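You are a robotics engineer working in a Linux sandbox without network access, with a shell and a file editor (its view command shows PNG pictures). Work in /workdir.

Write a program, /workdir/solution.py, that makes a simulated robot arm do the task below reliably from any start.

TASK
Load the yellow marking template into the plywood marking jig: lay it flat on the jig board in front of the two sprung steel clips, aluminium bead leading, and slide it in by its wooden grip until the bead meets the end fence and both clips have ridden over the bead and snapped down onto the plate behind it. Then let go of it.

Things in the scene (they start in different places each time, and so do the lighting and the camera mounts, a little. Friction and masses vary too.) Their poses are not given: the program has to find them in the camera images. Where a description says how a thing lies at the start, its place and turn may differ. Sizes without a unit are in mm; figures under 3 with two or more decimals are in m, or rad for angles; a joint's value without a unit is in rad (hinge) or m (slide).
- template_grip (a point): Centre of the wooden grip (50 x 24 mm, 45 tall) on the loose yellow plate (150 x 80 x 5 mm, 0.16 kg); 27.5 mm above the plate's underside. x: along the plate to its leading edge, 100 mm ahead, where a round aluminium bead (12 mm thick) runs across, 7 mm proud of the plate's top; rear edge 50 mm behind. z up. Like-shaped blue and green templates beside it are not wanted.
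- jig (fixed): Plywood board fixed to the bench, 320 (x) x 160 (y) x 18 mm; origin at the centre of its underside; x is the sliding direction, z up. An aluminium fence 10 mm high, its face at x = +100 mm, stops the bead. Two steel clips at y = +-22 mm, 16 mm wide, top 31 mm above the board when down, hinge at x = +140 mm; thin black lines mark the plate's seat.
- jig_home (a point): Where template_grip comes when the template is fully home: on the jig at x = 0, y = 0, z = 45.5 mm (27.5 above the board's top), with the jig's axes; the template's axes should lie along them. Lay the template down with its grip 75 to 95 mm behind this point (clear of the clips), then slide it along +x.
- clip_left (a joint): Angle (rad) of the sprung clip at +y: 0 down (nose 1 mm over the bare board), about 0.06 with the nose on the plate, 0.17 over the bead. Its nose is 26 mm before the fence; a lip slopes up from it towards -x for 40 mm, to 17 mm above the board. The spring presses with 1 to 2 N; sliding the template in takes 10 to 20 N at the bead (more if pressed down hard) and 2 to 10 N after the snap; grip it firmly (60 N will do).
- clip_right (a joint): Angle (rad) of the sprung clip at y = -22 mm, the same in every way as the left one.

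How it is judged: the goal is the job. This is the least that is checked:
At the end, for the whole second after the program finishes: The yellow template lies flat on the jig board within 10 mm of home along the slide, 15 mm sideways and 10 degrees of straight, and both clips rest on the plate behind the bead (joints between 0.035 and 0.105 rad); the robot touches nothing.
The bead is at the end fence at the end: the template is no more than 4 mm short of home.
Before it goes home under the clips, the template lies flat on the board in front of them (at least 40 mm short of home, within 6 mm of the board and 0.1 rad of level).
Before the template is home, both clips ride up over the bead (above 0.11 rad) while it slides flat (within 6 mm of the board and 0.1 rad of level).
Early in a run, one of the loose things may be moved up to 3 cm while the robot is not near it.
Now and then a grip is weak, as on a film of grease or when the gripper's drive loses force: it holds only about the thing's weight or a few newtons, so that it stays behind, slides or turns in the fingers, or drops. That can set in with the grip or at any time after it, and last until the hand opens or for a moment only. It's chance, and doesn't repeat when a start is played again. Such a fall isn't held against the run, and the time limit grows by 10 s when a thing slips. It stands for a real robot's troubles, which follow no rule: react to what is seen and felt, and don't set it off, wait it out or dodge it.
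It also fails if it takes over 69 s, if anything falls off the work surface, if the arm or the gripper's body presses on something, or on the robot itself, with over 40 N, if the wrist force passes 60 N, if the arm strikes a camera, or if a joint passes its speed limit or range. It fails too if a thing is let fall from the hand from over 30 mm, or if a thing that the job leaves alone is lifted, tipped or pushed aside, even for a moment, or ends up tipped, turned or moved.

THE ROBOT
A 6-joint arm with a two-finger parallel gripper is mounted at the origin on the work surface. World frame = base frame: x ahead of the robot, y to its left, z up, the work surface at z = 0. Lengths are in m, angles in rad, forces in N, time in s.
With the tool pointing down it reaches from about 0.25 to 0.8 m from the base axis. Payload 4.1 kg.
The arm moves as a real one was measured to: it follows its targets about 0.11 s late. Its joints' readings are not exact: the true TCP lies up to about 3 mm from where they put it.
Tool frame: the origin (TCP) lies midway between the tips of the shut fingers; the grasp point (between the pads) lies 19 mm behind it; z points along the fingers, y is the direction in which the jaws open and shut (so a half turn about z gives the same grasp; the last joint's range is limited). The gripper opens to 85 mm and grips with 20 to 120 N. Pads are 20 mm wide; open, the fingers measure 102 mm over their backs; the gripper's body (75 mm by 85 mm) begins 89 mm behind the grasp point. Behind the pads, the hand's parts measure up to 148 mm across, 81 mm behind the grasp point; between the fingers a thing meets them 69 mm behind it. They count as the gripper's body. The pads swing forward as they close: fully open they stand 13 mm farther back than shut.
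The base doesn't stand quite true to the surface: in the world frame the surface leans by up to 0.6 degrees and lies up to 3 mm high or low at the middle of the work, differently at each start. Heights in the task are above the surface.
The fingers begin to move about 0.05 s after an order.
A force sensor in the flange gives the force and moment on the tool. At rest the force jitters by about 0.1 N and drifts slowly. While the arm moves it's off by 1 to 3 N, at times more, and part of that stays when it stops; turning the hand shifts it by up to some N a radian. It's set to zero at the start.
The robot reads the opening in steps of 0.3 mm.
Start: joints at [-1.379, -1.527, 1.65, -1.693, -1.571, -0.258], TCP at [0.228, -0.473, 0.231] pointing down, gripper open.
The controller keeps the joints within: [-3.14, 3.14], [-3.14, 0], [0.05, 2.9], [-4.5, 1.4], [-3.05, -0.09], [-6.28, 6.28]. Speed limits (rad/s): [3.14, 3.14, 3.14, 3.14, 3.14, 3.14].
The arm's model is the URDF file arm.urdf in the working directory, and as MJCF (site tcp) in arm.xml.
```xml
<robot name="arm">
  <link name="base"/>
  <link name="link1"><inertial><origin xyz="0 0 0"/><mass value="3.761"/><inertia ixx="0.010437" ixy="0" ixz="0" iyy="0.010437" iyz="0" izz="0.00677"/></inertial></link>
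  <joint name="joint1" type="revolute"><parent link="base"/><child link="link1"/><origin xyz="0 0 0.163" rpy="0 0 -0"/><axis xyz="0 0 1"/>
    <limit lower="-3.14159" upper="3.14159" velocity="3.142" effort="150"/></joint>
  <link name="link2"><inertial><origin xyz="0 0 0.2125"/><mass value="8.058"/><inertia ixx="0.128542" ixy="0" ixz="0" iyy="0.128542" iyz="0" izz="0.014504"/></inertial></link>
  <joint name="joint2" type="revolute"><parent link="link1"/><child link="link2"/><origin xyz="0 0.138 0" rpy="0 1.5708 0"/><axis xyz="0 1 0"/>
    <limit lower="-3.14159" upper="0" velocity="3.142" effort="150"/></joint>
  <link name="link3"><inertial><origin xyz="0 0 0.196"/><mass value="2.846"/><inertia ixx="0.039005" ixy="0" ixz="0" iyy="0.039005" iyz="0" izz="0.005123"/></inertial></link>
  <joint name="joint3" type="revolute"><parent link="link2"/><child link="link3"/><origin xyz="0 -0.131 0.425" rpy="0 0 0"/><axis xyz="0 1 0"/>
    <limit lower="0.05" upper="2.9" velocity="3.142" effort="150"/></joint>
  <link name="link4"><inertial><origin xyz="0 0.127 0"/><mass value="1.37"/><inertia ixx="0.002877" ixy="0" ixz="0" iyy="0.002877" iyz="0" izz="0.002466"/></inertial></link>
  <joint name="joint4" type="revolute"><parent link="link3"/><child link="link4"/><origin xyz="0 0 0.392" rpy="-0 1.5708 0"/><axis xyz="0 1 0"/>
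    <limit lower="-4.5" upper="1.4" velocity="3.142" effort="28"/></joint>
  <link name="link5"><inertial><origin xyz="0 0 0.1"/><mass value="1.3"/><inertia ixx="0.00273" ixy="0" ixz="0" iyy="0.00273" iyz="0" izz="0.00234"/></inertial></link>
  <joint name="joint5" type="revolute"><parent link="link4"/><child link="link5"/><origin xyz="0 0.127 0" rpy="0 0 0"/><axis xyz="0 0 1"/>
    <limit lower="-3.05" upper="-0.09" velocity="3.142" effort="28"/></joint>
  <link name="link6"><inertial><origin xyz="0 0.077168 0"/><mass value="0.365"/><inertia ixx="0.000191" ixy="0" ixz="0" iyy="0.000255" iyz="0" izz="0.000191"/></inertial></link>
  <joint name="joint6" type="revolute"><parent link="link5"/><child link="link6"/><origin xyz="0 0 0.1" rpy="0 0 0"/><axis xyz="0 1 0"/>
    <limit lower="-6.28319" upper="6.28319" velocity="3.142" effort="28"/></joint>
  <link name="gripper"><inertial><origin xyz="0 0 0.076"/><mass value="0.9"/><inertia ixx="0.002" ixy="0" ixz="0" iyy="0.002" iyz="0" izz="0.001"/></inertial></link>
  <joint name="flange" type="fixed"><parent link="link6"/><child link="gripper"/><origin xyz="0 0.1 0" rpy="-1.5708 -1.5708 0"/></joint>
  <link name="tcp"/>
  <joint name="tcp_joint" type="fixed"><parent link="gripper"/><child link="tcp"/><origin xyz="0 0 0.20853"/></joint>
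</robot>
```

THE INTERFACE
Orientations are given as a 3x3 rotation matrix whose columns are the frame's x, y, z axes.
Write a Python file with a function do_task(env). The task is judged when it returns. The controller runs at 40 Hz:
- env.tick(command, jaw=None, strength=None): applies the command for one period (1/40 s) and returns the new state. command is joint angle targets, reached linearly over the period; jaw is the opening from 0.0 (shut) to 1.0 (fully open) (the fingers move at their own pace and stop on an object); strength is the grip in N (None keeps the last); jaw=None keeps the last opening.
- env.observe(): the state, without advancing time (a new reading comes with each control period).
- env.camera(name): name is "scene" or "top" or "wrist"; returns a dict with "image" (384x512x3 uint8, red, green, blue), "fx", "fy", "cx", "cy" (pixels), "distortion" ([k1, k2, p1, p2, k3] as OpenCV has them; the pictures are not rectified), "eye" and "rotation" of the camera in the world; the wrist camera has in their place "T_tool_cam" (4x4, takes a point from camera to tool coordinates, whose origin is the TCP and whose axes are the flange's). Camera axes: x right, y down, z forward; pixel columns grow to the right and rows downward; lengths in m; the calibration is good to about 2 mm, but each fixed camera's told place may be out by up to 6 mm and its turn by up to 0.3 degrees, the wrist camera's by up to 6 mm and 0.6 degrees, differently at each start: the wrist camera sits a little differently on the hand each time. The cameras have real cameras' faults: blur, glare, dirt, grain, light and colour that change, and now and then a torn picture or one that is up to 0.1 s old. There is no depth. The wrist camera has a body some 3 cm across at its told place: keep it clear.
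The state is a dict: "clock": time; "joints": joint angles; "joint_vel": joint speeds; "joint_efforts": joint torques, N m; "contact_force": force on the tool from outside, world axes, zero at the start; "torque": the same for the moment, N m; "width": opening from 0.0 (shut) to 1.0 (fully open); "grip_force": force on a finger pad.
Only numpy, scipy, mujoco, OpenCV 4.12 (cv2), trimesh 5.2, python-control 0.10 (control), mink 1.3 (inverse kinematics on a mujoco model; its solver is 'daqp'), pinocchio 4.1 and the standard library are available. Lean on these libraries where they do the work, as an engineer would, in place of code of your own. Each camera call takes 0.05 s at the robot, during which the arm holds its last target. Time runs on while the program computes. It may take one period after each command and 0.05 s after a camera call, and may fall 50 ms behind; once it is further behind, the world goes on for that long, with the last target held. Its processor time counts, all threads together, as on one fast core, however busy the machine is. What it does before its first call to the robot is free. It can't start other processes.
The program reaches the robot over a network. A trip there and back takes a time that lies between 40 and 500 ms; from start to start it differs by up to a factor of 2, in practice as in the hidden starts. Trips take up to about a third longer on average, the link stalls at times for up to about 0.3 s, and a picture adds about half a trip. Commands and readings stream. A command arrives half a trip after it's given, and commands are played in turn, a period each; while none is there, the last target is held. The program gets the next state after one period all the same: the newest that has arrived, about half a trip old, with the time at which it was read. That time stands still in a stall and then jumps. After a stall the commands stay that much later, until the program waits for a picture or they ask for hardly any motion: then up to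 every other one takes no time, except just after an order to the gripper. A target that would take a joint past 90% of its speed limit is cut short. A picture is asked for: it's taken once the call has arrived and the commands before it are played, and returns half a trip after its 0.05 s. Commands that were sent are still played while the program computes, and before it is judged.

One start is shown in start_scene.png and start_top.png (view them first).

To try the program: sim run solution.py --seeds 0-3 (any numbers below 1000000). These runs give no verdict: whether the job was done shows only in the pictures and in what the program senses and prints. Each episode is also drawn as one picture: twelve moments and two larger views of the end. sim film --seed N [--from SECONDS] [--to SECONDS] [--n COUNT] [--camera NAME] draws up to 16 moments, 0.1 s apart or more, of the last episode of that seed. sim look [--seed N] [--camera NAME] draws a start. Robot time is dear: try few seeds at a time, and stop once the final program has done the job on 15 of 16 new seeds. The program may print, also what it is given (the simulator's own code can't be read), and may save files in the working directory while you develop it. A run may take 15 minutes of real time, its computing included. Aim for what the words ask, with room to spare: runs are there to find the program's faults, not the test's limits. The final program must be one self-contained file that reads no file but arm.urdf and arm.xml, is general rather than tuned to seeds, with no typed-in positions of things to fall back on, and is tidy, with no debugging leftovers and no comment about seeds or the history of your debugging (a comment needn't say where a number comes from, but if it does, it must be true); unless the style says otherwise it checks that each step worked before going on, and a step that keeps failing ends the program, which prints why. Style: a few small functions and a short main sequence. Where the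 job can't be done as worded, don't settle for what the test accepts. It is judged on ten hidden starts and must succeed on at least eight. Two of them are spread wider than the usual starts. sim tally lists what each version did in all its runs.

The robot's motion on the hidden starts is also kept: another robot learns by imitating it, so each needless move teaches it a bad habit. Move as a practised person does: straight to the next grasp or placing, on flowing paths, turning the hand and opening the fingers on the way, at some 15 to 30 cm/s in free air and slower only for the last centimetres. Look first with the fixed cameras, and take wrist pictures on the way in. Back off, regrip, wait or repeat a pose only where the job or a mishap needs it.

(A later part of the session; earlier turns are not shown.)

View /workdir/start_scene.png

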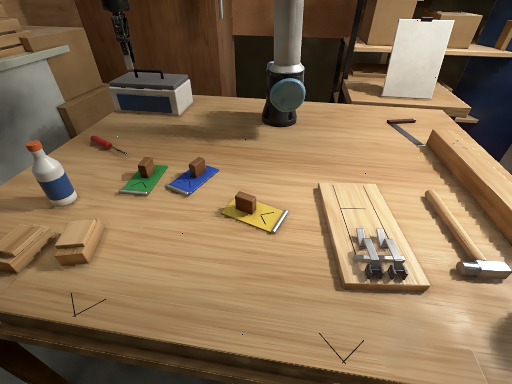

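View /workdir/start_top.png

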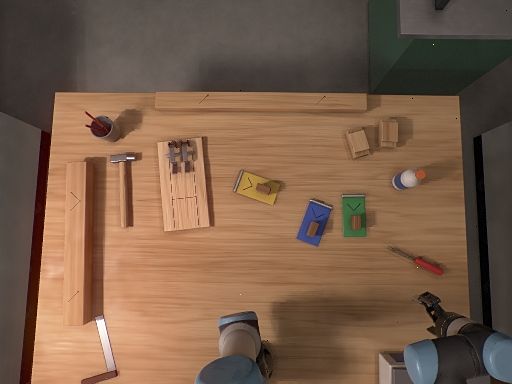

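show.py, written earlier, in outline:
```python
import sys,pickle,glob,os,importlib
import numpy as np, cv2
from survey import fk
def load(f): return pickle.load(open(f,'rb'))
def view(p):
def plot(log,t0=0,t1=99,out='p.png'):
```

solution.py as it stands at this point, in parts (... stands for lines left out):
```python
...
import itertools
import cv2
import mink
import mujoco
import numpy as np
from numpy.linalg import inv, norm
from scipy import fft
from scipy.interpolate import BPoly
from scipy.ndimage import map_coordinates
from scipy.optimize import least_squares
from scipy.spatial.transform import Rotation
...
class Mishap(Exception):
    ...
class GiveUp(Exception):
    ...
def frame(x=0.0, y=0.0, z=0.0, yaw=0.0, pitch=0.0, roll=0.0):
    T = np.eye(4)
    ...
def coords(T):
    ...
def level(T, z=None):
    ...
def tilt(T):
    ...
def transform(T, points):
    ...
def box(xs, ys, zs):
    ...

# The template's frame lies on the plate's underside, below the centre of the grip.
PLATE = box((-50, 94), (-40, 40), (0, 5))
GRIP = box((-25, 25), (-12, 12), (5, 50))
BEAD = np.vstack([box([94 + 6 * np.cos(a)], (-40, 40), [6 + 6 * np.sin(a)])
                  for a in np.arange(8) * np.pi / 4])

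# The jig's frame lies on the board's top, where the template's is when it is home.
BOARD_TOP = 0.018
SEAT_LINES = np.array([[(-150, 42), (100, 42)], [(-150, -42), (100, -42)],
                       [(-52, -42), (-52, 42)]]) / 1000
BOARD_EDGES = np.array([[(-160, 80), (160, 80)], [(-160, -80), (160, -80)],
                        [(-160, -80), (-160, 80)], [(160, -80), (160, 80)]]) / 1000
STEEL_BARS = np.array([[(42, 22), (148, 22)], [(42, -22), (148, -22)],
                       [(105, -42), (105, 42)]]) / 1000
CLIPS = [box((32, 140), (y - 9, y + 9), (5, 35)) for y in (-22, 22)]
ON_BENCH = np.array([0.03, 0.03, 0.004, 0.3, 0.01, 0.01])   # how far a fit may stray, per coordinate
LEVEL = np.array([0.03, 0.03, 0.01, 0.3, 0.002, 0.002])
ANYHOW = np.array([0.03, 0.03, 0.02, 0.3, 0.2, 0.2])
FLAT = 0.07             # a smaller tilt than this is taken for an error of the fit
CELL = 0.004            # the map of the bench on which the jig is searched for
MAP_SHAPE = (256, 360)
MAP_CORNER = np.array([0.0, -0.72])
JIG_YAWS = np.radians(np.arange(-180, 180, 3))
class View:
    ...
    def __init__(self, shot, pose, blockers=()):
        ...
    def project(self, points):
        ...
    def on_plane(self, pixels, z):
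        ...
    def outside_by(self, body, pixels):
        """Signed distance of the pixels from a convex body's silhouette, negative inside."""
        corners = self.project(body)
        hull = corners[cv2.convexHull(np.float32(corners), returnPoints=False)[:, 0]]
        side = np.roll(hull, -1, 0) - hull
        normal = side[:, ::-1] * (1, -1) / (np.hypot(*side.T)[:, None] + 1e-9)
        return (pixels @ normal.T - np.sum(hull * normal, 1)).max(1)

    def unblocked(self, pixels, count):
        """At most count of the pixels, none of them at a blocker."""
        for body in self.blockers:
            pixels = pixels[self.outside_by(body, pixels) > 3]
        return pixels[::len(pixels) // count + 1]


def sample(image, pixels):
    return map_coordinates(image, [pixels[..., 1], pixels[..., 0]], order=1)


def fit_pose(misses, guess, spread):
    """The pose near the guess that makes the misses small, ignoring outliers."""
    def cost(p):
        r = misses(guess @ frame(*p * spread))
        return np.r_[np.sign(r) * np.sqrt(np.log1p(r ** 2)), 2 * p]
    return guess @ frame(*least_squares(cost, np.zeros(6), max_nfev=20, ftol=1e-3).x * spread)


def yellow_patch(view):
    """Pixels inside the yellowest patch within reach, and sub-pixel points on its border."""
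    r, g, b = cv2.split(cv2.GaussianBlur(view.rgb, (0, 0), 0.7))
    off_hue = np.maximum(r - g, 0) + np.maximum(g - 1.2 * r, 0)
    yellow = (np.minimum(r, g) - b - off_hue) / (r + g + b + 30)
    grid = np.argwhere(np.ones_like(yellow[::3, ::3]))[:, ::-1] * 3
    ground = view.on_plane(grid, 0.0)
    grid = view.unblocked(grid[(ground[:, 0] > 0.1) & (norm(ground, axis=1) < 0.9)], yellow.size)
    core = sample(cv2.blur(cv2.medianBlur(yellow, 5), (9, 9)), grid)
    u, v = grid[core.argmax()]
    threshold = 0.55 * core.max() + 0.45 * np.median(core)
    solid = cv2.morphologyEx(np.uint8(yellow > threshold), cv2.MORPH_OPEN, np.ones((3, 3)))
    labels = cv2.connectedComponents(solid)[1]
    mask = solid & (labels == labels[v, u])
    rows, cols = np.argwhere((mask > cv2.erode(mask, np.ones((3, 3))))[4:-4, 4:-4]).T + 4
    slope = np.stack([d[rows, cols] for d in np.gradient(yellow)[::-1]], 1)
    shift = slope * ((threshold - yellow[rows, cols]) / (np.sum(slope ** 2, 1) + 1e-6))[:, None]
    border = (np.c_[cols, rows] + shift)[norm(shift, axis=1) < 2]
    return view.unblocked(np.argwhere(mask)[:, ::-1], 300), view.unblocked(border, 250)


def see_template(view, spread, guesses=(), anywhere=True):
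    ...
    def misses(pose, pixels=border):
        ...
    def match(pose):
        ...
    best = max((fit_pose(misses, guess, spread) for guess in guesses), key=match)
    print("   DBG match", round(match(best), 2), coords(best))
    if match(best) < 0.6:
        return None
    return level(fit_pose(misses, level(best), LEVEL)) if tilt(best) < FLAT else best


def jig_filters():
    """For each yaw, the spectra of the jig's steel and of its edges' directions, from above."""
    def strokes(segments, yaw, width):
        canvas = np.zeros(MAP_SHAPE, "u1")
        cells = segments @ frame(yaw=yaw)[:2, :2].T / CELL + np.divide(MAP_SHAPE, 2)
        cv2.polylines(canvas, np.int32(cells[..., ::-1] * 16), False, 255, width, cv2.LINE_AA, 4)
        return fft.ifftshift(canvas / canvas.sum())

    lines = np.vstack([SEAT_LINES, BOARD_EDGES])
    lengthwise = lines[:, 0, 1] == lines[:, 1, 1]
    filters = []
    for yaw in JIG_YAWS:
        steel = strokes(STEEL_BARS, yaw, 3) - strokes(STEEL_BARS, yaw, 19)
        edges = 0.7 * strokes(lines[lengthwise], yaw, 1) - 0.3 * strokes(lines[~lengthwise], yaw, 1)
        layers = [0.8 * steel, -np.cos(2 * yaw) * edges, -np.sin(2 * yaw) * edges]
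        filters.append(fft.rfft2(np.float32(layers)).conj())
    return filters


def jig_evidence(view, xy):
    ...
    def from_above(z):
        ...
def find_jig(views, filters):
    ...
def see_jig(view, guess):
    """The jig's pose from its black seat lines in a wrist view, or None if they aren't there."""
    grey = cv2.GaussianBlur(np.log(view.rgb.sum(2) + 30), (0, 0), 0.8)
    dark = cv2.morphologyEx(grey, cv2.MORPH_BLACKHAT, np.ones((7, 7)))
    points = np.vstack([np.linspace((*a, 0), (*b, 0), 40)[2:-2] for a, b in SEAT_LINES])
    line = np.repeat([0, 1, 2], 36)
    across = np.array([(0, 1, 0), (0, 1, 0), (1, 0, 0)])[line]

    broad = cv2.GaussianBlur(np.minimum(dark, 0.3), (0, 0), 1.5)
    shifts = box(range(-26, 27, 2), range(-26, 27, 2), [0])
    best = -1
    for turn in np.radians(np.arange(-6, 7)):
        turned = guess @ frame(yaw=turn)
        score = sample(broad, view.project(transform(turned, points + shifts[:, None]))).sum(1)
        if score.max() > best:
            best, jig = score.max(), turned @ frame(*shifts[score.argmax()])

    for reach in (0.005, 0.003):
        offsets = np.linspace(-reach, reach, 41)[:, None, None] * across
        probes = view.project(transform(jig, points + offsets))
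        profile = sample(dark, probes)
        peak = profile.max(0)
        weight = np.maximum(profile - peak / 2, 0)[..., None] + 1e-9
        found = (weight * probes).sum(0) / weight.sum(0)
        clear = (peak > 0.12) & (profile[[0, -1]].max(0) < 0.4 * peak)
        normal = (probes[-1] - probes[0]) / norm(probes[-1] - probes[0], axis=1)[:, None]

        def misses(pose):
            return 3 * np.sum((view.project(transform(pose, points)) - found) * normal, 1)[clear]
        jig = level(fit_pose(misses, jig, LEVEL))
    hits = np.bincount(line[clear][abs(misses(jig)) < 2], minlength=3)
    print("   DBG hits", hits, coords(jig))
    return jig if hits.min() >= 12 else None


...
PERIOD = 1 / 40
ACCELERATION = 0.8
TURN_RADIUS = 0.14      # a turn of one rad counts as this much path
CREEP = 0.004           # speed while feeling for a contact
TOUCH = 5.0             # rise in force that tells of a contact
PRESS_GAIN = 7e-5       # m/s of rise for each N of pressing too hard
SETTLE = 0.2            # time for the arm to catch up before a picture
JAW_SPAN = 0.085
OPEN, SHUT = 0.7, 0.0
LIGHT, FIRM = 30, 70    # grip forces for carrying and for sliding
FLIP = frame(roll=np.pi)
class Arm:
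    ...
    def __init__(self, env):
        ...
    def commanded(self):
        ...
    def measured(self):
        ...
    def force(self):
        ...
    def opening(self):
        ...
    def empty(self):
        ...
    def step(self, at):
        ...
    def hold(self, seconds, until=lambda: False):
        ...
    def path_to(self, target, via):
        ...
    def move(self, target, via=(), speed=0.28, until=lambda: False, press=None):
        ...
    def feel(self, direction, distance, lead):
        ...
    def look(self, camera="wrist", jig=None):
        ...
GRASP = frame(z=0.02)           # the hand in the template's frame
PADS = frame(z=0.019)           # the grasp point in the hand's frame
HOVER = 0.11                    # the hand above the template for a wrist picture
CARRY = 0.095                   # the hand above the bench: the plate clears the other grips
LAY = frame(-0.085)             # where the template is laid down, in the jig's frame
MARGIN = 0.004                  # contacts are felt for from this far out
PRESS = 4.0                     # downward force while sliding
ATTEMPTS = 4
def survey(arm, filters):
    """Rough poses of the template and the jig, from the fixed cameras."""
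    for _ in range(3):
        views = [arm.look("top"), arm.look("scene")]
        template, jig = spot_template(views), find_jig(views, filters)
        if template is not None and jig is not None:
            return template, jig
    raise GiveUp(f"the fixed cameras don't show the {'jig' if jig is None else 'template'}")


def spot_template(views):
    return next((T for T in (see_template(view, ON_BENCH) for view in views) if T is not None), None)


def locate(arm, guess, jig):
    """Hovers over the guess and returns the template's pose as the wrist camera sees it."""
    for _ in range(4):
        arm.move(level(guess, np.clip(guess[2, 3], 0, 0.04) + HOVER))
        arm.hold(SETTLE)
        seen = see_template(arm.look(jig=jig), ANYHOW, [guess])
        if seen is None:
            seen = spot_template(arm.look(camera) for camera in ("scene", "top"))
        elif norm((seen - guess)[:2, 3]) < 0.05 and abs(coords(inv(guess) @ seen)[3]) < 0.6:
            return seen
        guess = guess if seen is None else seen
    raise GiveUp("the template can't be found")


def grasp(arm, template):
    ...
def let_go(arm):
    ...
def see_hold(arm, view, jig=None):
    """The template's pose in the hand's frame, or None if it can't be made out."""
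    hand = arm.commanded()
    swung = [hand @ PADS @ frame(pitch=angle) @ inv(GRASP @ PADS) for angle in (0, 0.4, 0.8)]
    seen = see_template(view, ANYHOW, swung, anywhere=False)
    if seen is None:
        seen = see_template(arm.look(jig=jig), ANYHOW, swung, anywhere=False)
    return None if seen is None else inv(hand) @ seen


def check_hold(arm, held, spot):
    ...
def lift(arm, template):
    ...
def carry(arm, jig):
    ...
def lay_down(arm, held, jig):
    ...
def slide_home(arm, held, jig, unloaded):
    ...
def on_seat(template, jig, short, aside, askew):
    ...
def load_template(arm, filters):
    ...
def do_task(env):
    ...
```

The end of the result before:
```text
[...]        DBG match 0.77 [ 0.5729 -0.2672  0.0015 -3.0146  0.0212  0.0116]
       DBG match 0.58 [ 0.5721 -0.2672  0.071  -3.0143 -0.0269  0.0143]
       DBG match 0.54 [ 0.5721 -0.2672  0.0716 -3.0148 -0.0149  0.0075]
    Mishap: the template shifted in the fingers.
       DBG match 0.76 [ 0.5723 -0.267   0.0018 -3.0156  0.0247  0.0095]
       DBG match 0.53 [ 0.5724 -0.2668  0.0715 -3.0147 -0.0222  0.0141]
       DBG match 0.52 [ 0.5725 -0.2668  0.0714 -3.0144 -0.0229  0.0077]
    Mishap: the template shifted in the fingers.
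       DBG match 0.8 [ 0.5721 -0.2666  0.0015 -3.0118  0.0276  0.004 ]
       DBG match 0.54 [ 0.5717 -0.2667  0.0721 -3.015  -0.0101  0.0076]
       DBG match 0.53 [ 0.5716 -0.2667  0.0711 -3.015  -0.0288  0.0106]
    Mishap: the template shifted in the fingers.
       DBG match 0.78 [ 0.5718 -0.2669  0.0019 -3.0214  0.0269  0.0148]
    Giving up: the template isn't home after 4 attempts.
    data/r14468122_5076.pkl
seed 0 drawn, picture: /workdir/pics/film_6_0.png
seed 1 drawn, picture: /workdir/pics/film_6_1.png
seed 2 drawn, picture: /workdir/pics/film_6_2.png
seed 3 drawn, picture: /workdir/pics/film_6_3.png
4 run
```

```bash
cd /workdir; cat > ov.py <<'E'
from show import *
def wview(p):
    n,c,q,st,i=p
    class A(S.Arm):
        def __init__(s): pass
    class E:
        def camera(s,n): return c
        def observe(s): return st
    a=A(); a.env=E(); T=np.eye(4); T[:3,3],T[:3,:3]=fk(q if q is not None else st['joints']); a.at=S.coords(T@S.FLIP)
    return a,a.look(n)
def over(v,T,k=2):
    u=cv2.resize(np.clip(v.rgb[...,::-1],0,255).astype('u1'),None,fx=k,fy=k,interpolation=cv2.INTER_CUBIC)
    f=lambda p: np.int32(((p+.5)*k-.5)*16)
    for b,col in [(b,(255,255,0)) for b in v.blockers]+([(S.transform(T,p),(0,0,255)) for p in (S.PLATE,S.GRIP,S.BEAD)] if T is not None else []):
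        cv2.polylines(u,[f(cv2.convexHull(np.float32(v.project(b))))],True,col,1,cv2.LINE_AA,4)
    for p in f(S.yellow_patch(v)[1]): cv2.circle(u,tuple(map(int,p)),20,(255,0,255),-1,cv2.LINE_AA,4)
    return u
if __name__=='__main__':
  ims=[]
  for f,i in [('14468122_5076',2),('14468122_5076',3),('14470729_5074',2),('14470729_5074',6),('14488811_5073',3),('14488811_5073',8)]:
    a,v=wview(load(f'data/r{f}.pkl')[1][i]); H=a.commanded()
    T=H@S.inv(S.GRASP) if a.opening()<.03 else S.see_template(v,S.ANYHOW)
    ims.append(over(v,T,3)[100:1000,450:1100])
  cv2.imwrite('m.png',np.vstack([np.hstack(ims[:3]),np.hstack(ims[3:])]))
E
python3 ov.py
```

View /workdir/m.png

```text
   DBG match 0.8 [ 0.5741 -0.2667 -0.001  -3.0091  0.0224 -0.0007]
   DBG match 0.48 [ 0.4779 -0.3094 -0.006   1.0508  0.0169  0.0127]
```

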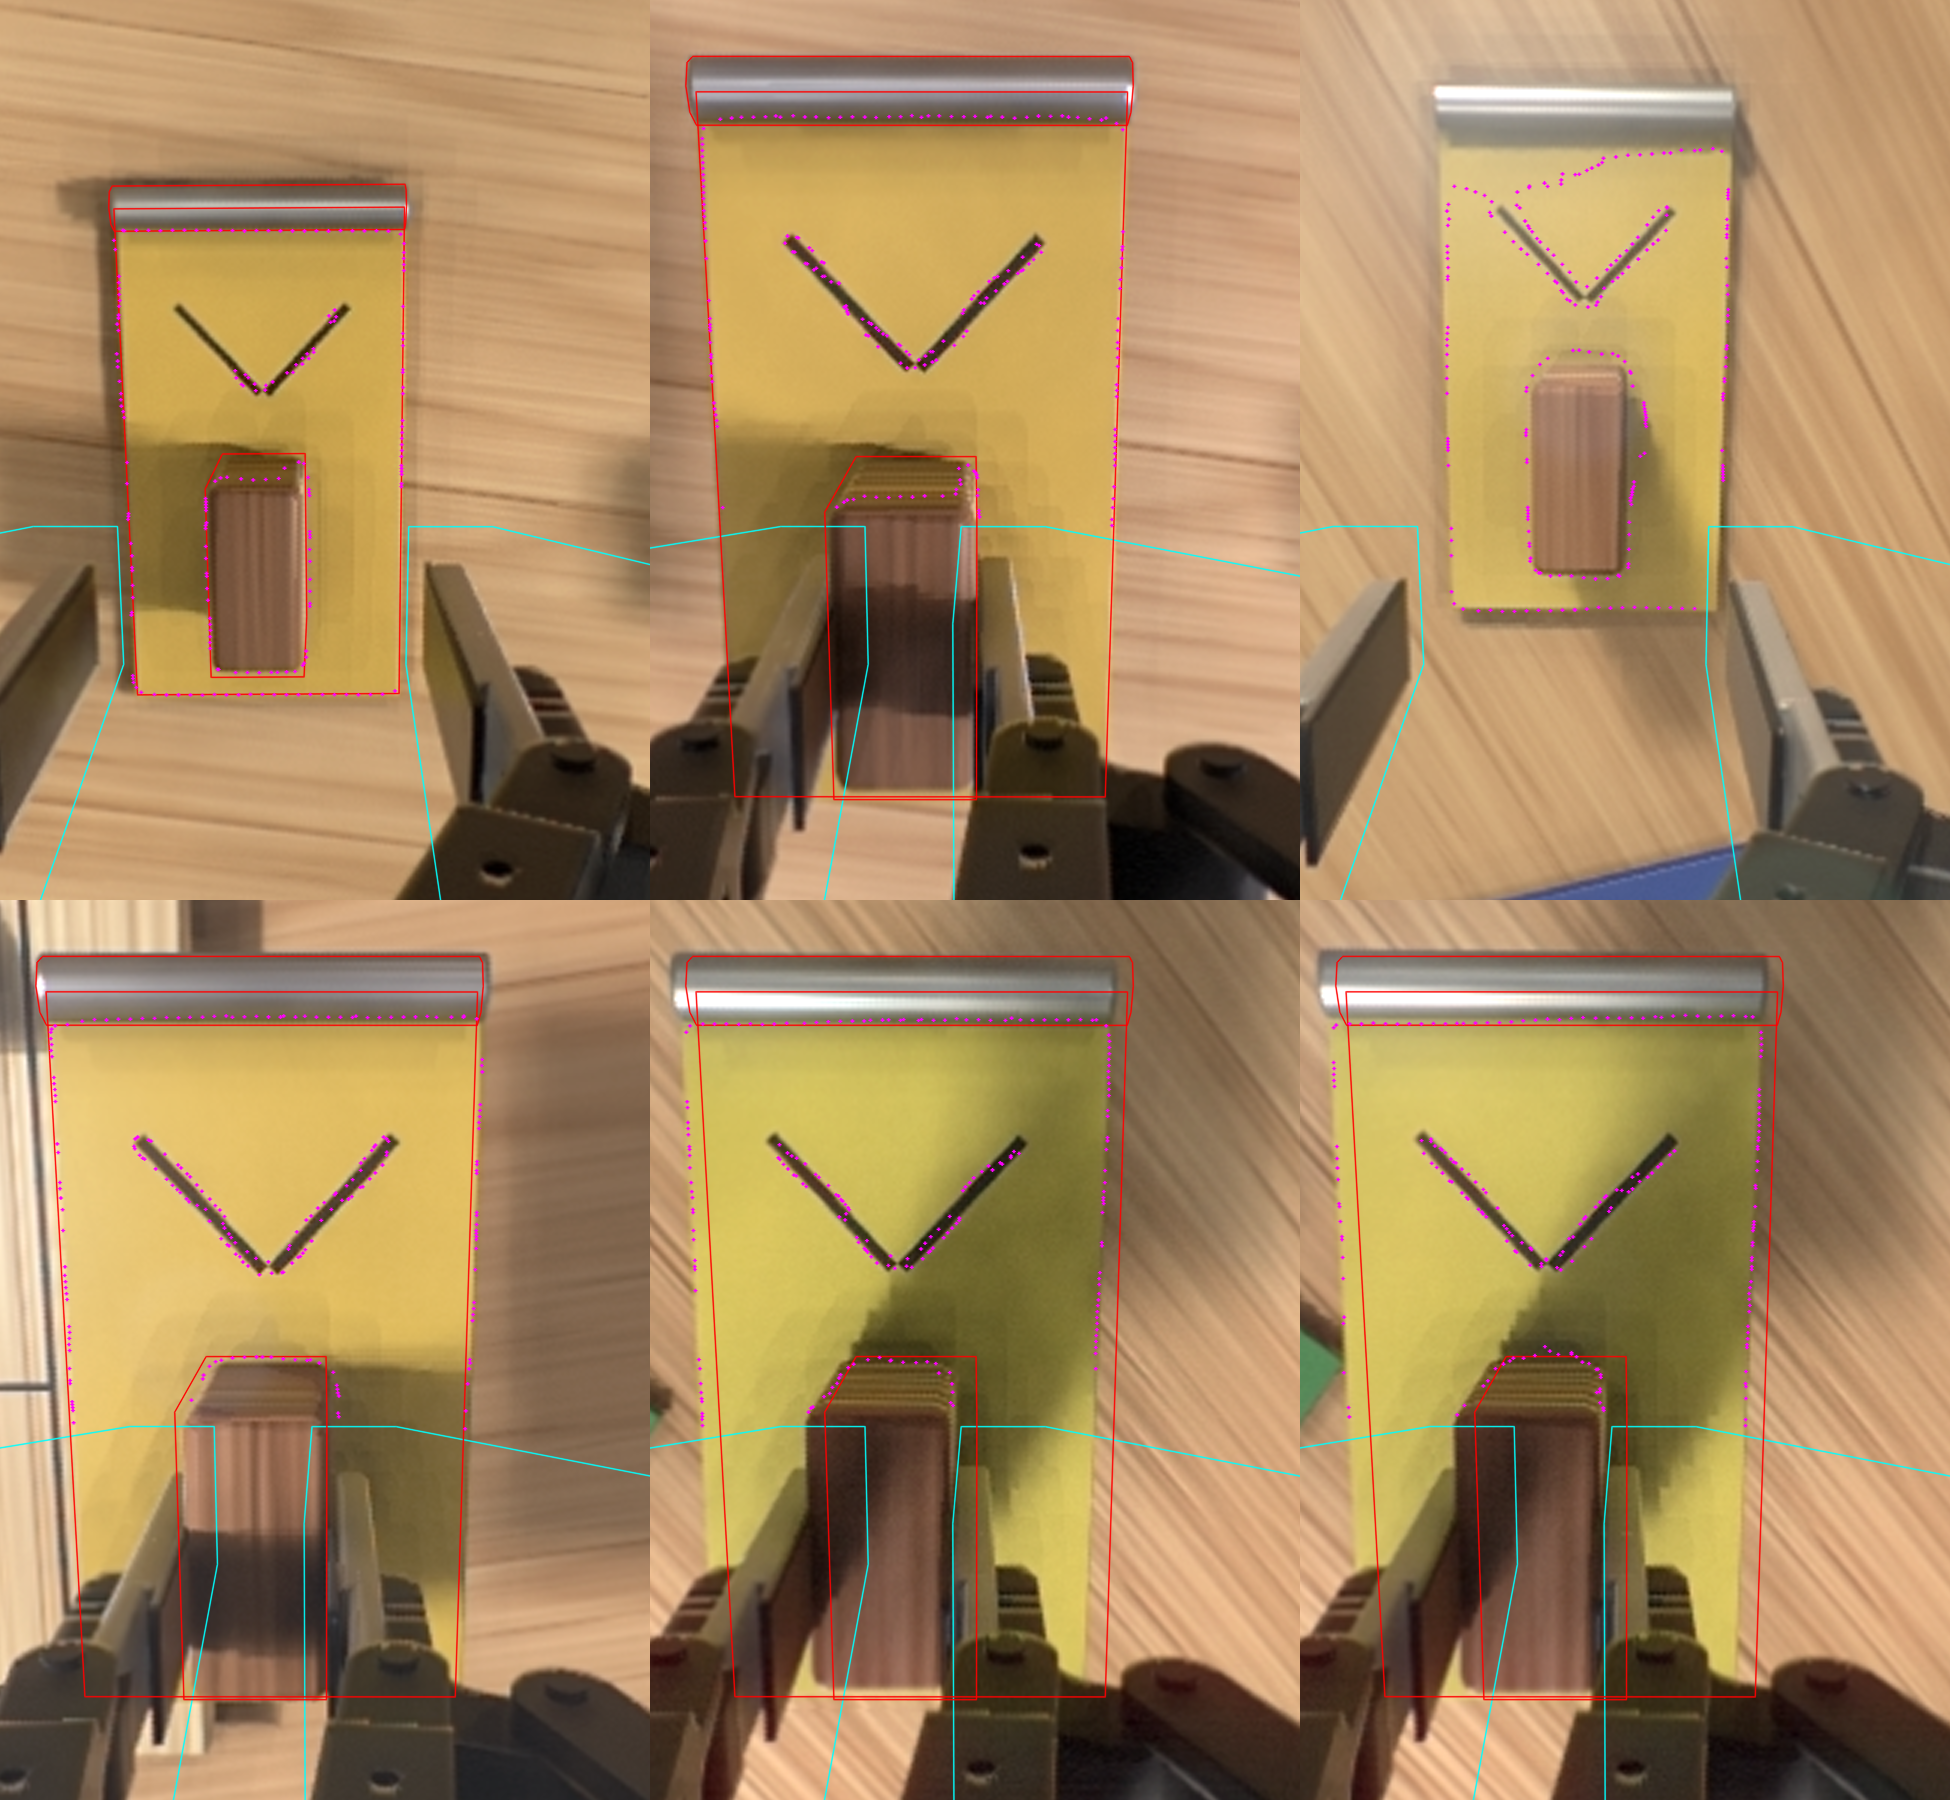

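```bash
cd /workdir; python3 - <<'E'
s=open('solution.py').read()
s=s.replace('''
# The jig's frame lies''','''PLATE_EDGES = np.array([[(85, 40), (-48, 40)], [(-50, 38), (-50, -38)], [(-48, -40), (85, -40)]]) / 1000
PLATE_MARK = np.array([[(42, 0), (67, 24)], [(42, 0), (67, -24)]]) / 1000

# The jig's frame lies''')
a=s.index('def yellow_patch'); b=s.index('def jig_filters')
s=s[:a]+'''def spaced_along(segments, z, count):
    """Points along the segments at height z, and the unit normals to their right."""
    points = np.vstack([np.linspace((*a, z), (*b, z), count + 4)[2:-2] for a, b in segments])
    along = np.diff(segments, axis=1)[:, 0]
    normals = np.c_[along[:, 1], -along[:, 0], np.zeros(len(along))] / norm(along, axis=1)[:, None]
    return points, np.repeat(normals, count, 0)


def trace(view, pose, model, reach, response, floor):
    """Searches across the model's lines for the peak of the response.

    Returns a function giving the misses in pixels for a pose, and which points were found.
    """
    points, normals = model
    probes = view.project(transform(pose, points + np.linspace(-reach, reach, 31)[:, None, None] * normals))
    across = (probes[-1] - probes[0]) / norm(probes[-1] - probes[0], axis=1)[:, None]
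    profile = response(probes, across)
    peak = profile.max(0)
    weight = np.maximum(profile - 0.6 * peak, 0)[..., None] + 1e-9
    found = (weight * probes).sum(0) / weight.sum(0)
    clear = (peak > floor) & (profile[[0, -1]].max(0) < 0.6 * peak) & view.in_sight(found)
    return lambda T: np.sum((view.project(transform(T, points)) - found) * across, 1)[clear], clear


def dark_lines(view):
    grey = cv2.GaussianBlur(np.log(view.rgb.sum(2) + 30), (0, 0), 0.8)
    return cv2.morphologyEx(grey, cv2.MORPH_BLACKHAT, np.ones((7, 7)))


def yellow_patch(view):
    """Pixels inside the yellowest patch within reach, and pixels on its border."""
    r, g, b = cv2.split(cv2.GaussianBlur(view.rgb, (0, 0), 0.7))
    off_hue = np.maximum(r - g, 0) + np.maximum(g - 1.2 * r, 0)
    yellow = (np.minimum(r, g) - b - off_hue) / (r + g + b + 30)
    grid = np.argwhere(np.ones_like(yellow[::3, ::3]))[:, ::-1] * 3
    ground = view.on_plane(grid, 0.0)
    grid = grid[(ground[:, 0] > 0.1) & (norm(ground, axis=1) < 0.9) & view.in_sight(grid)]
    core = sample(cv2.blur(cv2.medianBlur(yellow, 5), (9, 9)), grid)
    u, v = grid[core.argmax()]
    square, over_mark = np.ones((3, 3)), round(0.003 * view.K[0, 0] / view.pose[2, 3])
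    solid = cv2.morphologyEx(np.uint8(yellow > 0.5 * (core.max() + np.median(core))), cv2.MORPH_OPEN, square)
    solid = cv2.morphologyEx(solid, cv2.MORPH_CLOSE, square, iterations=over_mark)
    labels = cv2.connectedComponents(solid)[1]
    mask = solid & (labels == labels[v, u])
    inside, border = (np.argwhere(m)[:, ::-1] for m in (mask, cv2.morphologyEx(mask, cv2.MORPH_GRADIENT, square)))
    return [pixels[view.in_sight(pixels)][::len(pixels) // 300 + 1] for pixels in (inside, border)]


def spot_template(view, spread, guesses=(), anywhere=True):
    """The template's rough pose from its yellow outline, and the share of that which matches."""
    inside, border = yellow_patch(view)
    if min(len(inside), len(border)) < 40:
        return None, 0.0
    if anywhere:
        (x, y), sides, angle = cv2.minAreaRect(np.float32(view.on_plane(inside, 0.005)[:, :2]))
        yaw = np.radians(angle if sides[0] > sides[1] else angle + 90)
        guesses = [*guesses, *(frame(x, y, 0, a) @ frame(-0.019) for a in (yaw, yaw + np.pi))]
    slack = max(1.5, 0.002 * view.K[0, 0] / view.pose[2, 3])

    def misses(pose, pixels=border):
        plate, grip, bead = (view.outside_by(transform(pose, part), pixels)
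                             for part in (PLATE, GRIP, BEAD))
        return np.maximum(plate, -np.minimum(grip, bead)) / slack

    def match(pose):
        return np.mean(abs(misses(pose)) < 1) * np.mean(misses(pose, inside) < 1)

    best = max((fit_pose(misses, guess, spread) for guess in guesses), key=match)
    print("   DBG match", round(match(best), 2), coords(best))
    return best, match(best)


def see_template(view, guesses, anywhere=True):
    """The template's pose in a wrist view, from its edges and its black mark, or None."""
    pose, match = spot_template(view, ANYHOW, guesses, anywhere)
    if match < 0.3:
        return None
    dark = dark_lines(view)
    smooth = cv2.GaussianBlur(view.rgb, (0, 0), 0.8)
    yellow = smooth @ np.float32(YW) / cv2.blur(smooth.sum(2) + 30, (15, 15))

    def fading(probes, across):
        return sample(yellow, probes - across) - sample(yellow, probes + across)

    def refine(pose, reach, spread):
        edges, _ = trace(view, pose, spaced_along(PLATE_EDGES, 0.005, 40), reach, fading, 0.015)
        mark, _ = trace(view, pose, spaced_along(PLATE_MARK, 0.005, 16), reach,
                        lambda probes, _: sample(dark, probes), 0.12)
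        pose = fit_pose(lambda T: 2 * np.r_[edges(T), mark(T)], pose, spread)
        hits = [np.sum(abs(misses(pose)) < 1) for misses in (edges, mark)]
        print("   DBG refine", hits, coords(pose), np.median(abs(edges(pose))).round(2), np.median(abs(mark(pose))).round(2))
        return pose, hits

    pose, hits = refine(pose, 0.006, ANYHOW * (1, 1, 1, 1, 0.3, 0.1))
    if tilt(pose) > FLAT:
        return pose if match > 0.55 or sum(hits) > 60 else None
    pose, hits = refine(level(pose), 0.004, LEVEL)
    return level(pose) if hits[0] >= 25 and sum(hits) >= 35 else None


YW = (-0.4, 1.5, -1.3)


'''+s[b:]
a=s.index('    def unblocked'); b=s.index('def sample')
s=s[:a]+'''    def in_sight(self, pixels):
        """Which of the pixels lie in the picture and clear of the blockers."""
        clear = ((pixels > 4) & (pixels < np.subtract(self.rgb.shape[1::-1], 5))).all(1)
        for body in self.blockers:
            clear &= self.outside_by(body, pixels) > 1
        return clear


'''+s[b:]
a=s.index('    grey = cv2.GaussianBlur(np.log(view.rgb.sum(2) + 30), (0, 0), 0.8)\n    dark ='); b=s.index('    broad =')
s=s[:a]+'''    dark, model = dark_lines(view), spaced_along(SEAT_LINES, 0.0, 36)
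'''+s[b:]
s=s.replace("transform(turned, points + shifts","transform(turned, model[0] + shifts")
a=s.index('    for reach in (0.005, 0.003)'); b=s.index('    print("   DBG hits')
s=s[:a]+'''    for reach in (0.005, 0.003):
        misses, clear = trace(view, jig, model, reach, lambda probes, _: sample(dark, probes), 0.12)
        jig = level(fit_pose(lambda T: 3 * misses(T), jig, LEVEL))
    hits = np.bincount(np.flatnonzero(clear)[abs(misses(jig)) < 0.7] // 36, minlength=3)
'''+s[b:]
s=s.replace('''def spot_template(views):
    return next((T for T in (see_template(view, ON_BENCH) for view in views) if T is not None), None)''','''def find_template(views):
    """The template's rough pose in the first of the fixed cameras' views that shows it well."""
    spotted = (spot_template(view, ON_BENCH) for view in views)
    return next((pose for pose, match in spotted if match > 0.7), None)''')
s=s.replace("spot_template(views), find","find_template(views), find").replace("seen = spot_template(arm","seen = find_template(arm")
s=s.replace("ANYHOW, [guess])","[guess])").replace("ANYHOW, swung","swung")
open('solution.py','w').write(s)
E
cat > ev.py <<'E'
from ov import *
import io,contextlib
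if os.environ.get('YW'): S.YW=eval(os.environ['YW'])
for f in sys.argv[1:]:
    print(f)
    for i,p in enumerate(load(f)[1]):
        if p[0]!='wrist': continue
        a,v=wview(p); H=a.commanded(); b=io.StringIO()
        with contextlib.redirect_stdout(b):
            if a.opening()<.03: T=S.see_hold(a,v); k='held'
            else:
                if H[2,3]>.115 and H[1,3]>.05: v=a.look(jig=S.level(H@S.frame(z=-.11)))
                T=S.see_template(v,[S.level(H@S.frame(z=-.11))]); k='free'
        L=[l.replace('DBG','').replace('np.int64','').split() for l in b.getvalue().splitlines()]
        print(i,k,None if T is None else S.coords(T)[:4]*1000,'|',L[0][1],[l.replace(']','').split()[-2:] for l in b.getvalue().splitlines()[:1]],' '.join(L[1][-4:-2]) if len(L)>1 else '',' '.join(L[-1][1:3]+L[-1][-2:]))
E
python3 ev.py data/r14*.pkl
```

```text
data/r14259396_4173.pkl
2 free [ 517.098  -282.5098   -2.5754 2195.7025] | 0.98 [['0.0399', '-0.0007']] -0.0051 -0.0119] [(104), (32)] 0.08 0.15
3 held [ -0.3944  -2.3333 -20.4829  13.553 ] | 0.91 [['0.0033', '0.012']] 0.0086 0.0012] [(58), (32)] 0.22 0.14
4 held [ -0.479   -2.303  -21.3347  10.3767] | 0.92 [['-0.0073', '0.0076']] 0.0258 0.0001] [(46), (32)] 0.15 0.16
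5 held [ -0.5706  -2.3817 -20.248    9.6687] | 0.47 [['0.0046', '0.0216']] 0.0095 0.0118] [(57), (19)] 0.18 0.21
data/r14465284_5072.pkl
2 free [  562.3499   -68.8336     5.2759 -2666.3655] | 0.99 [['0.0069', '-0.0085']] -0.0026 -0.0045] [(109), (32)] 0.09 0.12
3 held [  0.058   -1.7667 -18.0889  12.4955] | 1.0 [['-0.0338', '0.0009']] 0.0051 0.0042] [(51), (32)] 0.21 0.18
4 held [ -0.0386  -1.8103 -18.6158  12.876 ] | 0.98 [['-0.03', '0.0076']] 0.0104 0.0063] [(51), (32)] 0.25 0.17
5 free [  561.8987   -68.2799     5.3709 -2659.3331] | 1.0 [['0.0097', '-0.0124']] -0.0034 -0.0081] [(110), (32)] 0.08 0.14
6 held [ -0.4279  -1.9267 -18.4408  16.1436] | 0.99 [['0.0254', '0.0123']] 0.0115 0.0127] [(49), (32)] 0.26 0.17
7 held [ -0.5507  -1.8714 -19.3516  11.0702] | 0.99 [['-0.0394', '0.0102']] 0.017 0.0006] [(47), (32)] 0.31 0.3
8 free [ 566.9547  159.3728   24.0638 -194.2259] | 0.89 [['0.0154', '0.0305']] 0.0054 0.0278] [(110), (17)] 0.12 0.05
data/r14468122_5076.pkl
2 free [  573.9978  -266.7725     0.5436 -3014.9643] | 0.94 [['0.0188', '0.0064']] -0.001 0.0046] [(120), (32)] 0.1 0.15
3 held [ -0.073    0.1042 -19.9394  -2.1357] | 0.88 [['-0.0233', '0.0078']] -0.0053 0.0051] [(46), (32)] 0.21 0.23
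4 held [ -0.0989   0.0845 -20.1534  -1.962 ] | 0.88 [['-0.0283', '0.0155']] -0.007 0.0103] [(46), (32)] 0.19 0.22
5 free [  573.4374  -266.9533     1.4242 -3017.2586] | 0.95 [['0.0187', '0.009']] 0.0057 0.0047] [(110), (32)] 0.07 0.2
6 held [ -0.8459   0.0004 -21.9824  -0.8991] | 0.89 [['-0.0434', '0.0161']] -0.0068 0.0121] [(46), (32)] 0.18 0.2
7 held [ -0.8579  -0.0144 -22.2611  -0.7382] | 0.89 [['-0.0439', '0.0131']] -0.0029 0.0096] [(46), (32)] 0.19 0.2
8 free [  573.2119  -266.989      1.191  -3019.2837] | 0.94 [['0.0228', '0.0095']] 0.006 0.0061] [(110), (32)] 0.07 0.14
9 held [ -1.2392  -0.0307 -22.1154  -0.3087] | 0.88 [['-0.0439', '0.0199']] -0.0057 0.0153] [(46), (32)] 0.17 0.2
10 held [ -1.2548  -0.0351 -22.2474  -0.38  ] | 0.88 [['-0.0374', '0.0172']] -0.0059 0.0123] [(46), (32)] 0.2 0.2
11 free [  572.8224  -266.7343     1.041  -3018.1413] | 0.94 [['0.0292', '0.009']] 0.0033 0.0074] [(110), (32)] 0.08 0.11
12 held [ -1.0518   0.0239 -22.1522  -1.6784] | 0.88 [['-0.0272', '0.0097']] 0.022 0.0068] [(46), (32)] 0.19 0.16
13 held [ -1.0469  -0.0239 -22.2617  -1.2559] | 0.87 [['-0.0358', '0.0076']] -0.0063 0.0047] [(46), (32)] 0.19 0.17
14 free [  572.6033  -266.5911     1.0736 -3020.367 ] | 0.95 [['0.0238', '0.0079']] 0.0058 0.0069] [(110), (32)] 0.07 0.13
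data/r14470729_5074.pkl
2 free [ 478.0531 -308.7634   -3.0268 1052.8527] | 0.77 [['0.0247', '-0.0211']] -0.0089 -0.0021] [(113), (32)] 0.09 0.18
4 free [ 477.7391 -308.6696   -2.9089 1049.8877] | 1.0 [['-0.0071', '0.0054']] -0.0126 0.0004] [(107), (32)] 0.1 0.17
5 held [ -0.0342  -0.9065 -17.2304   2.7889] | 0.99 [['-0.0116', '0.0157']] -0.0012 0.0149] [(47), (32)] 0.1 0.15
6 held [  0.0578  -0.798  -16.6028  -0.8752] | 0.97 [['-0.0079', '0.0176']] 0.0128 0.0137] [(46), (32)] 0.15 0.18
7 held [  0.0522  -0.8057 -16.6722  -0.8458] | 0.97 [['-0.0205', '0.0116']] 0.0139 0.0084] [(46), (32)] 0.15 0.18
8 free [ 444.2375  276.0758   16.4168 -147.2203] | 0.97 [['0.0111', '0.0061']] 0.01 0.0008] [(109), (17)] 0.07 0.17
9 held [  0.5901  -0.8741 -19.8713   5.1643] | 0.95 [['-0.007', '0.0265']] 0.0192 0.0116] [(53), (32)] 0.23 0.24
10 held [  0.5635  -0.889  -20.1013   5.4692] | 0.93 [['-0.0057', '0.0268']] 0.0193 0.0118] [(50), (32)] 0.23 0.25
11 free [ 444.5871  274.4541   19.112  -141.0871] | 0.96 [['0.0201', '0.002']] -0.0073 0.0047] [(109), (16)] 0.08 0.15
12 held [  0.2017  -1.0557 -21.4454   8.6746] | 0.93 [['-0.0095', '0.018']] 0.0169 0.0043] [(60), (32)] 0.25 0.22
13 held [  0.1843  -0.8871 -21.5965   6.4245] | 0.93 [['-0.0102', '0.0249']] 0.0165 0.0107] [(60), (32)] 0.24 0.19
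14 free [ 444.5615  272.4858   19.1326 -122.3482] | 0.97 [['0.0233', '0.0043']] -0.0183 0.0119] [(110), (17)] 0.16 0.26
15 held [ -0.0124  -0.9046 -22.2792   8.8167] | 0.95 [['-0.0023', '0.0177']] 0.015 0.0061] [(60), (32)] 0.27 0.22
16 held [ -0.0617  -0.8769 -22.729    9.2702] | 0.91 [['0.0209', '0.0361']] 0.0184 0.0207] [(60), (32)] 0.29 0.25
17 free [ 443.8083  270.7339   18.1775 -107.2175] | 0.97 [['0.0292', '0.0076']] -0.0094 0.0058] [(110), (17)] 0.07 0.12
data/r14488811_5073.pkl
2 free [  552.6676  -105.3038     1.7722 -2266.3827] | 0.98 [['0.0006', '-0.005']] -0.0068 -0.0103] [(111), (32)] 0.11 0.15
3 held [  0.052    4.0457 -19.4724 -14.1163] | 0.87 [['-0.0248', '0.0124']] 0.0196 0.0099] [(48), (32)] 0.16 0.21
4 held [  0.045    4.0537 -19.5872 -14.2336] | 0.9 [['-0.0342', '0.012']] 0.0187 0.0104] [(47), (32)] 0.18 0.2
5 free [  568.1713   -98.4314     1.6908 -2270.5585] | 0.96 [['-0.0272', '-0.0109']] -0.0105 -0.0058] [(120), (32)] 0.09 0.1
6 held [ -0.2053   3.0245 -87.8403   2.8678] | 0.98 [['0.007', '-0.0019']] 0.003 -0.0025] [(58), (32)] 0.06 0.13
7 free [  570.607   -100.3982     1.835  -2265.6102] | 0.97 [['-0.0303', '-0.0162']] -0.0079 -0.0084] [(120), (32)] 0.07 0.11
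8 held [  0.4531   4.0882 -17.6961 -14.28  ] | 0.83 [['0.0163', '0.0116']] 0.0202 0.0071] [(46), (32)] 0.17 0.21
9 held [  0.4545   4.0554 -17.7589 -13.7319] | 0.85 [['-0.0218', '0.0128']] 0.0193 0.0092] [(45), (32)] 0.19 0.23
10 free [  573.2277  -103.3679     1.8508 -2300.4351] | 0.95 [['-0.0247', '-0.0149']] -0.0094 -0.0096] [(120), (32)] 0.08 0.23
11 held [ -0.0379   4.105  -18.5383 -15.4947] | 0.82 [['0.0707', '0.0116']] 0.0202 0.0076] [(45), (32)] 0.19 0.2
12 held [ -0.0528   4.0511 -18.6615 -14.6344] | 0.85 [['-0.0184', '0.0111']] 0.0193 0.0072] [(43), (32)] 0.19 0.19
13 free [  575.7776  -106.1485     1.9628 -2337.3962] | 0.94 [['-0.0338', '-0.0132']] -0.0129 -0.0101] [(120), (32)] 0.08 0.17
```

```bash
cd /workdir; python3 show.py data/r14488811_5073.pkl 3 14 >/dev/null; cat solution.py rec.py > dev.py; sim run dev.py --seeds 1-4 | grep -v 'DBG match\|DBG refine'
```

View /workdir/p.png

```text
seed 1: ran (18.06 s, 0.42 s of it while the program computed)
  peaks (forces smoothed over 0.04 s; joint_speed as a share of its limit): {'wrist_N': 21.47, 'joint_speed': 0.57}
  printed:
       DBG jig score 0.7618444 [0.6    0.168  0.018  0.3665 0.     0.    ]
       DBG hits [24 24 36] [0.5898 0.165  0.0202 0.3659 0.     0.    ]
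       DBG touch [-0.0849  0.      0.0003  0.     -0.0004 -0.    ] [ 0.0003  0.0039 -0.0201 -0.0128  0.      0.    ]
       DBG fence True [-0.0001  0.0001 -0.     -0.      0.0021  0.0002]
       DBG seat -0.0017155465452157737 0.00105175102116091 -0.0004285278862114286 0.0020758893587171636
    The template is home.
    data/r14582393_10869.pkl
seed 2: ran (24.44 s, 0.71 s of it while the program computed)
  peaks (forces smoothed over 0.04 s; joint_speed as a share of its limit): {'wrist_N': 25.37, 'joint_speed': 0.45}
  printed:
       DBG jig score 0.82038033 [ 0.54    0.272   0.018  -0.1571  0.      0.    ]
       DBG hits [24 23 36] [ 0.5301  0.2651  0.0186 -0.1534  0.      0.    ]
    Mishap: the template shifted in the fingers.
       DBG hits [24 23 36] [ 0.5301  0.265   0.0186 -0.153   0.      0.    ]
       DBG touch [-0.0847  0.0002  0.0027  0.0001 -0.0011  0.0006] [ 0.0011 -0.0007 -0.0178  0.0004  0.      0.    ]
       DBG fence True [-0.0015  0.0003  0.0034  0.0004  0.0003  0.0005]
       DBG seat -0.002869604880914589 -0.00038910180886275736 -0.002435740549362325 -0.0021195547336854944
    The template is home.
    data/r14587120_10873.pkl
seed 3: ran (18.11 s, 0.4 s of it while the program computed)
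  peaks (forces smoothed over 0.04 s; joint_speed as a share of its limit): {'wrist_N': 30.09, 'joint_speed': 0.56}
  printed:
       DBG jig score 0.6600955 [0.484  0.3    0.018  0.1571 0.     0.    ]
       DBG hits [25 24 36] [0.4783 0.3006 0.0195 0.1476 0.     0.    ]
       DBG touch [-0.0849  0.     -0.0012  0.     -0.0004  0.0001] [ 0.0001 -0.0002 -0.02    0.0017  0.      0.    ]
       DBG fence True [-0.0013  0.0003 -0.0002  0.0003 -0.0005  0.0006]
       DBG seat -0.0016763298007617111 0.0012385226782070657 -0.00032372393054308155 -0.0019244671237215493
    The template is home.
    data/r14581055_10874.pkl
seed 4: ran (18.88 s, 0.42 s of it while the program computed)
  peaks (forces smoothed over 0.04 s; joint_speed as a share of its limit): {'wrist_N': 23.85, 'joint_speed': 0.18}
  printed:
       DBG jig score 0.7649379 [ 0.608   0.192   0.018  -0.1571  0.      0.    ]
       DBG hits [26 24 36] [ 0.6095  0.1898  0.0166 -0.1514  0.      0.    ]
       DBG touch [-0.085   0.     -0.001   0.     -0.0001 -0.    ] [ 0.0003 -0.0002 -0.0217  0.0054  0.      0.    ]
       DBG fence True [-0.0001  0.     -0.0008  0.0002  0.0011 -0.0002]
       DBG seat -0.0016195548658575198 0.0003099390799111146 -0.0008804656254150604 0.0005643562801334057
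    The template is home.
    data/r14584014_10872.pkl
seed 1 drawn, picture: /workdir/pics/film_10_1.png
seed 2 drawn, picture: /workdir/pics/film_10_2.png
seed 3 drawn, picture: /workdir/pics/film_10_3.png
seed 4 drawn, picture: /workdir/pics/film_10_4.png
4 run
```

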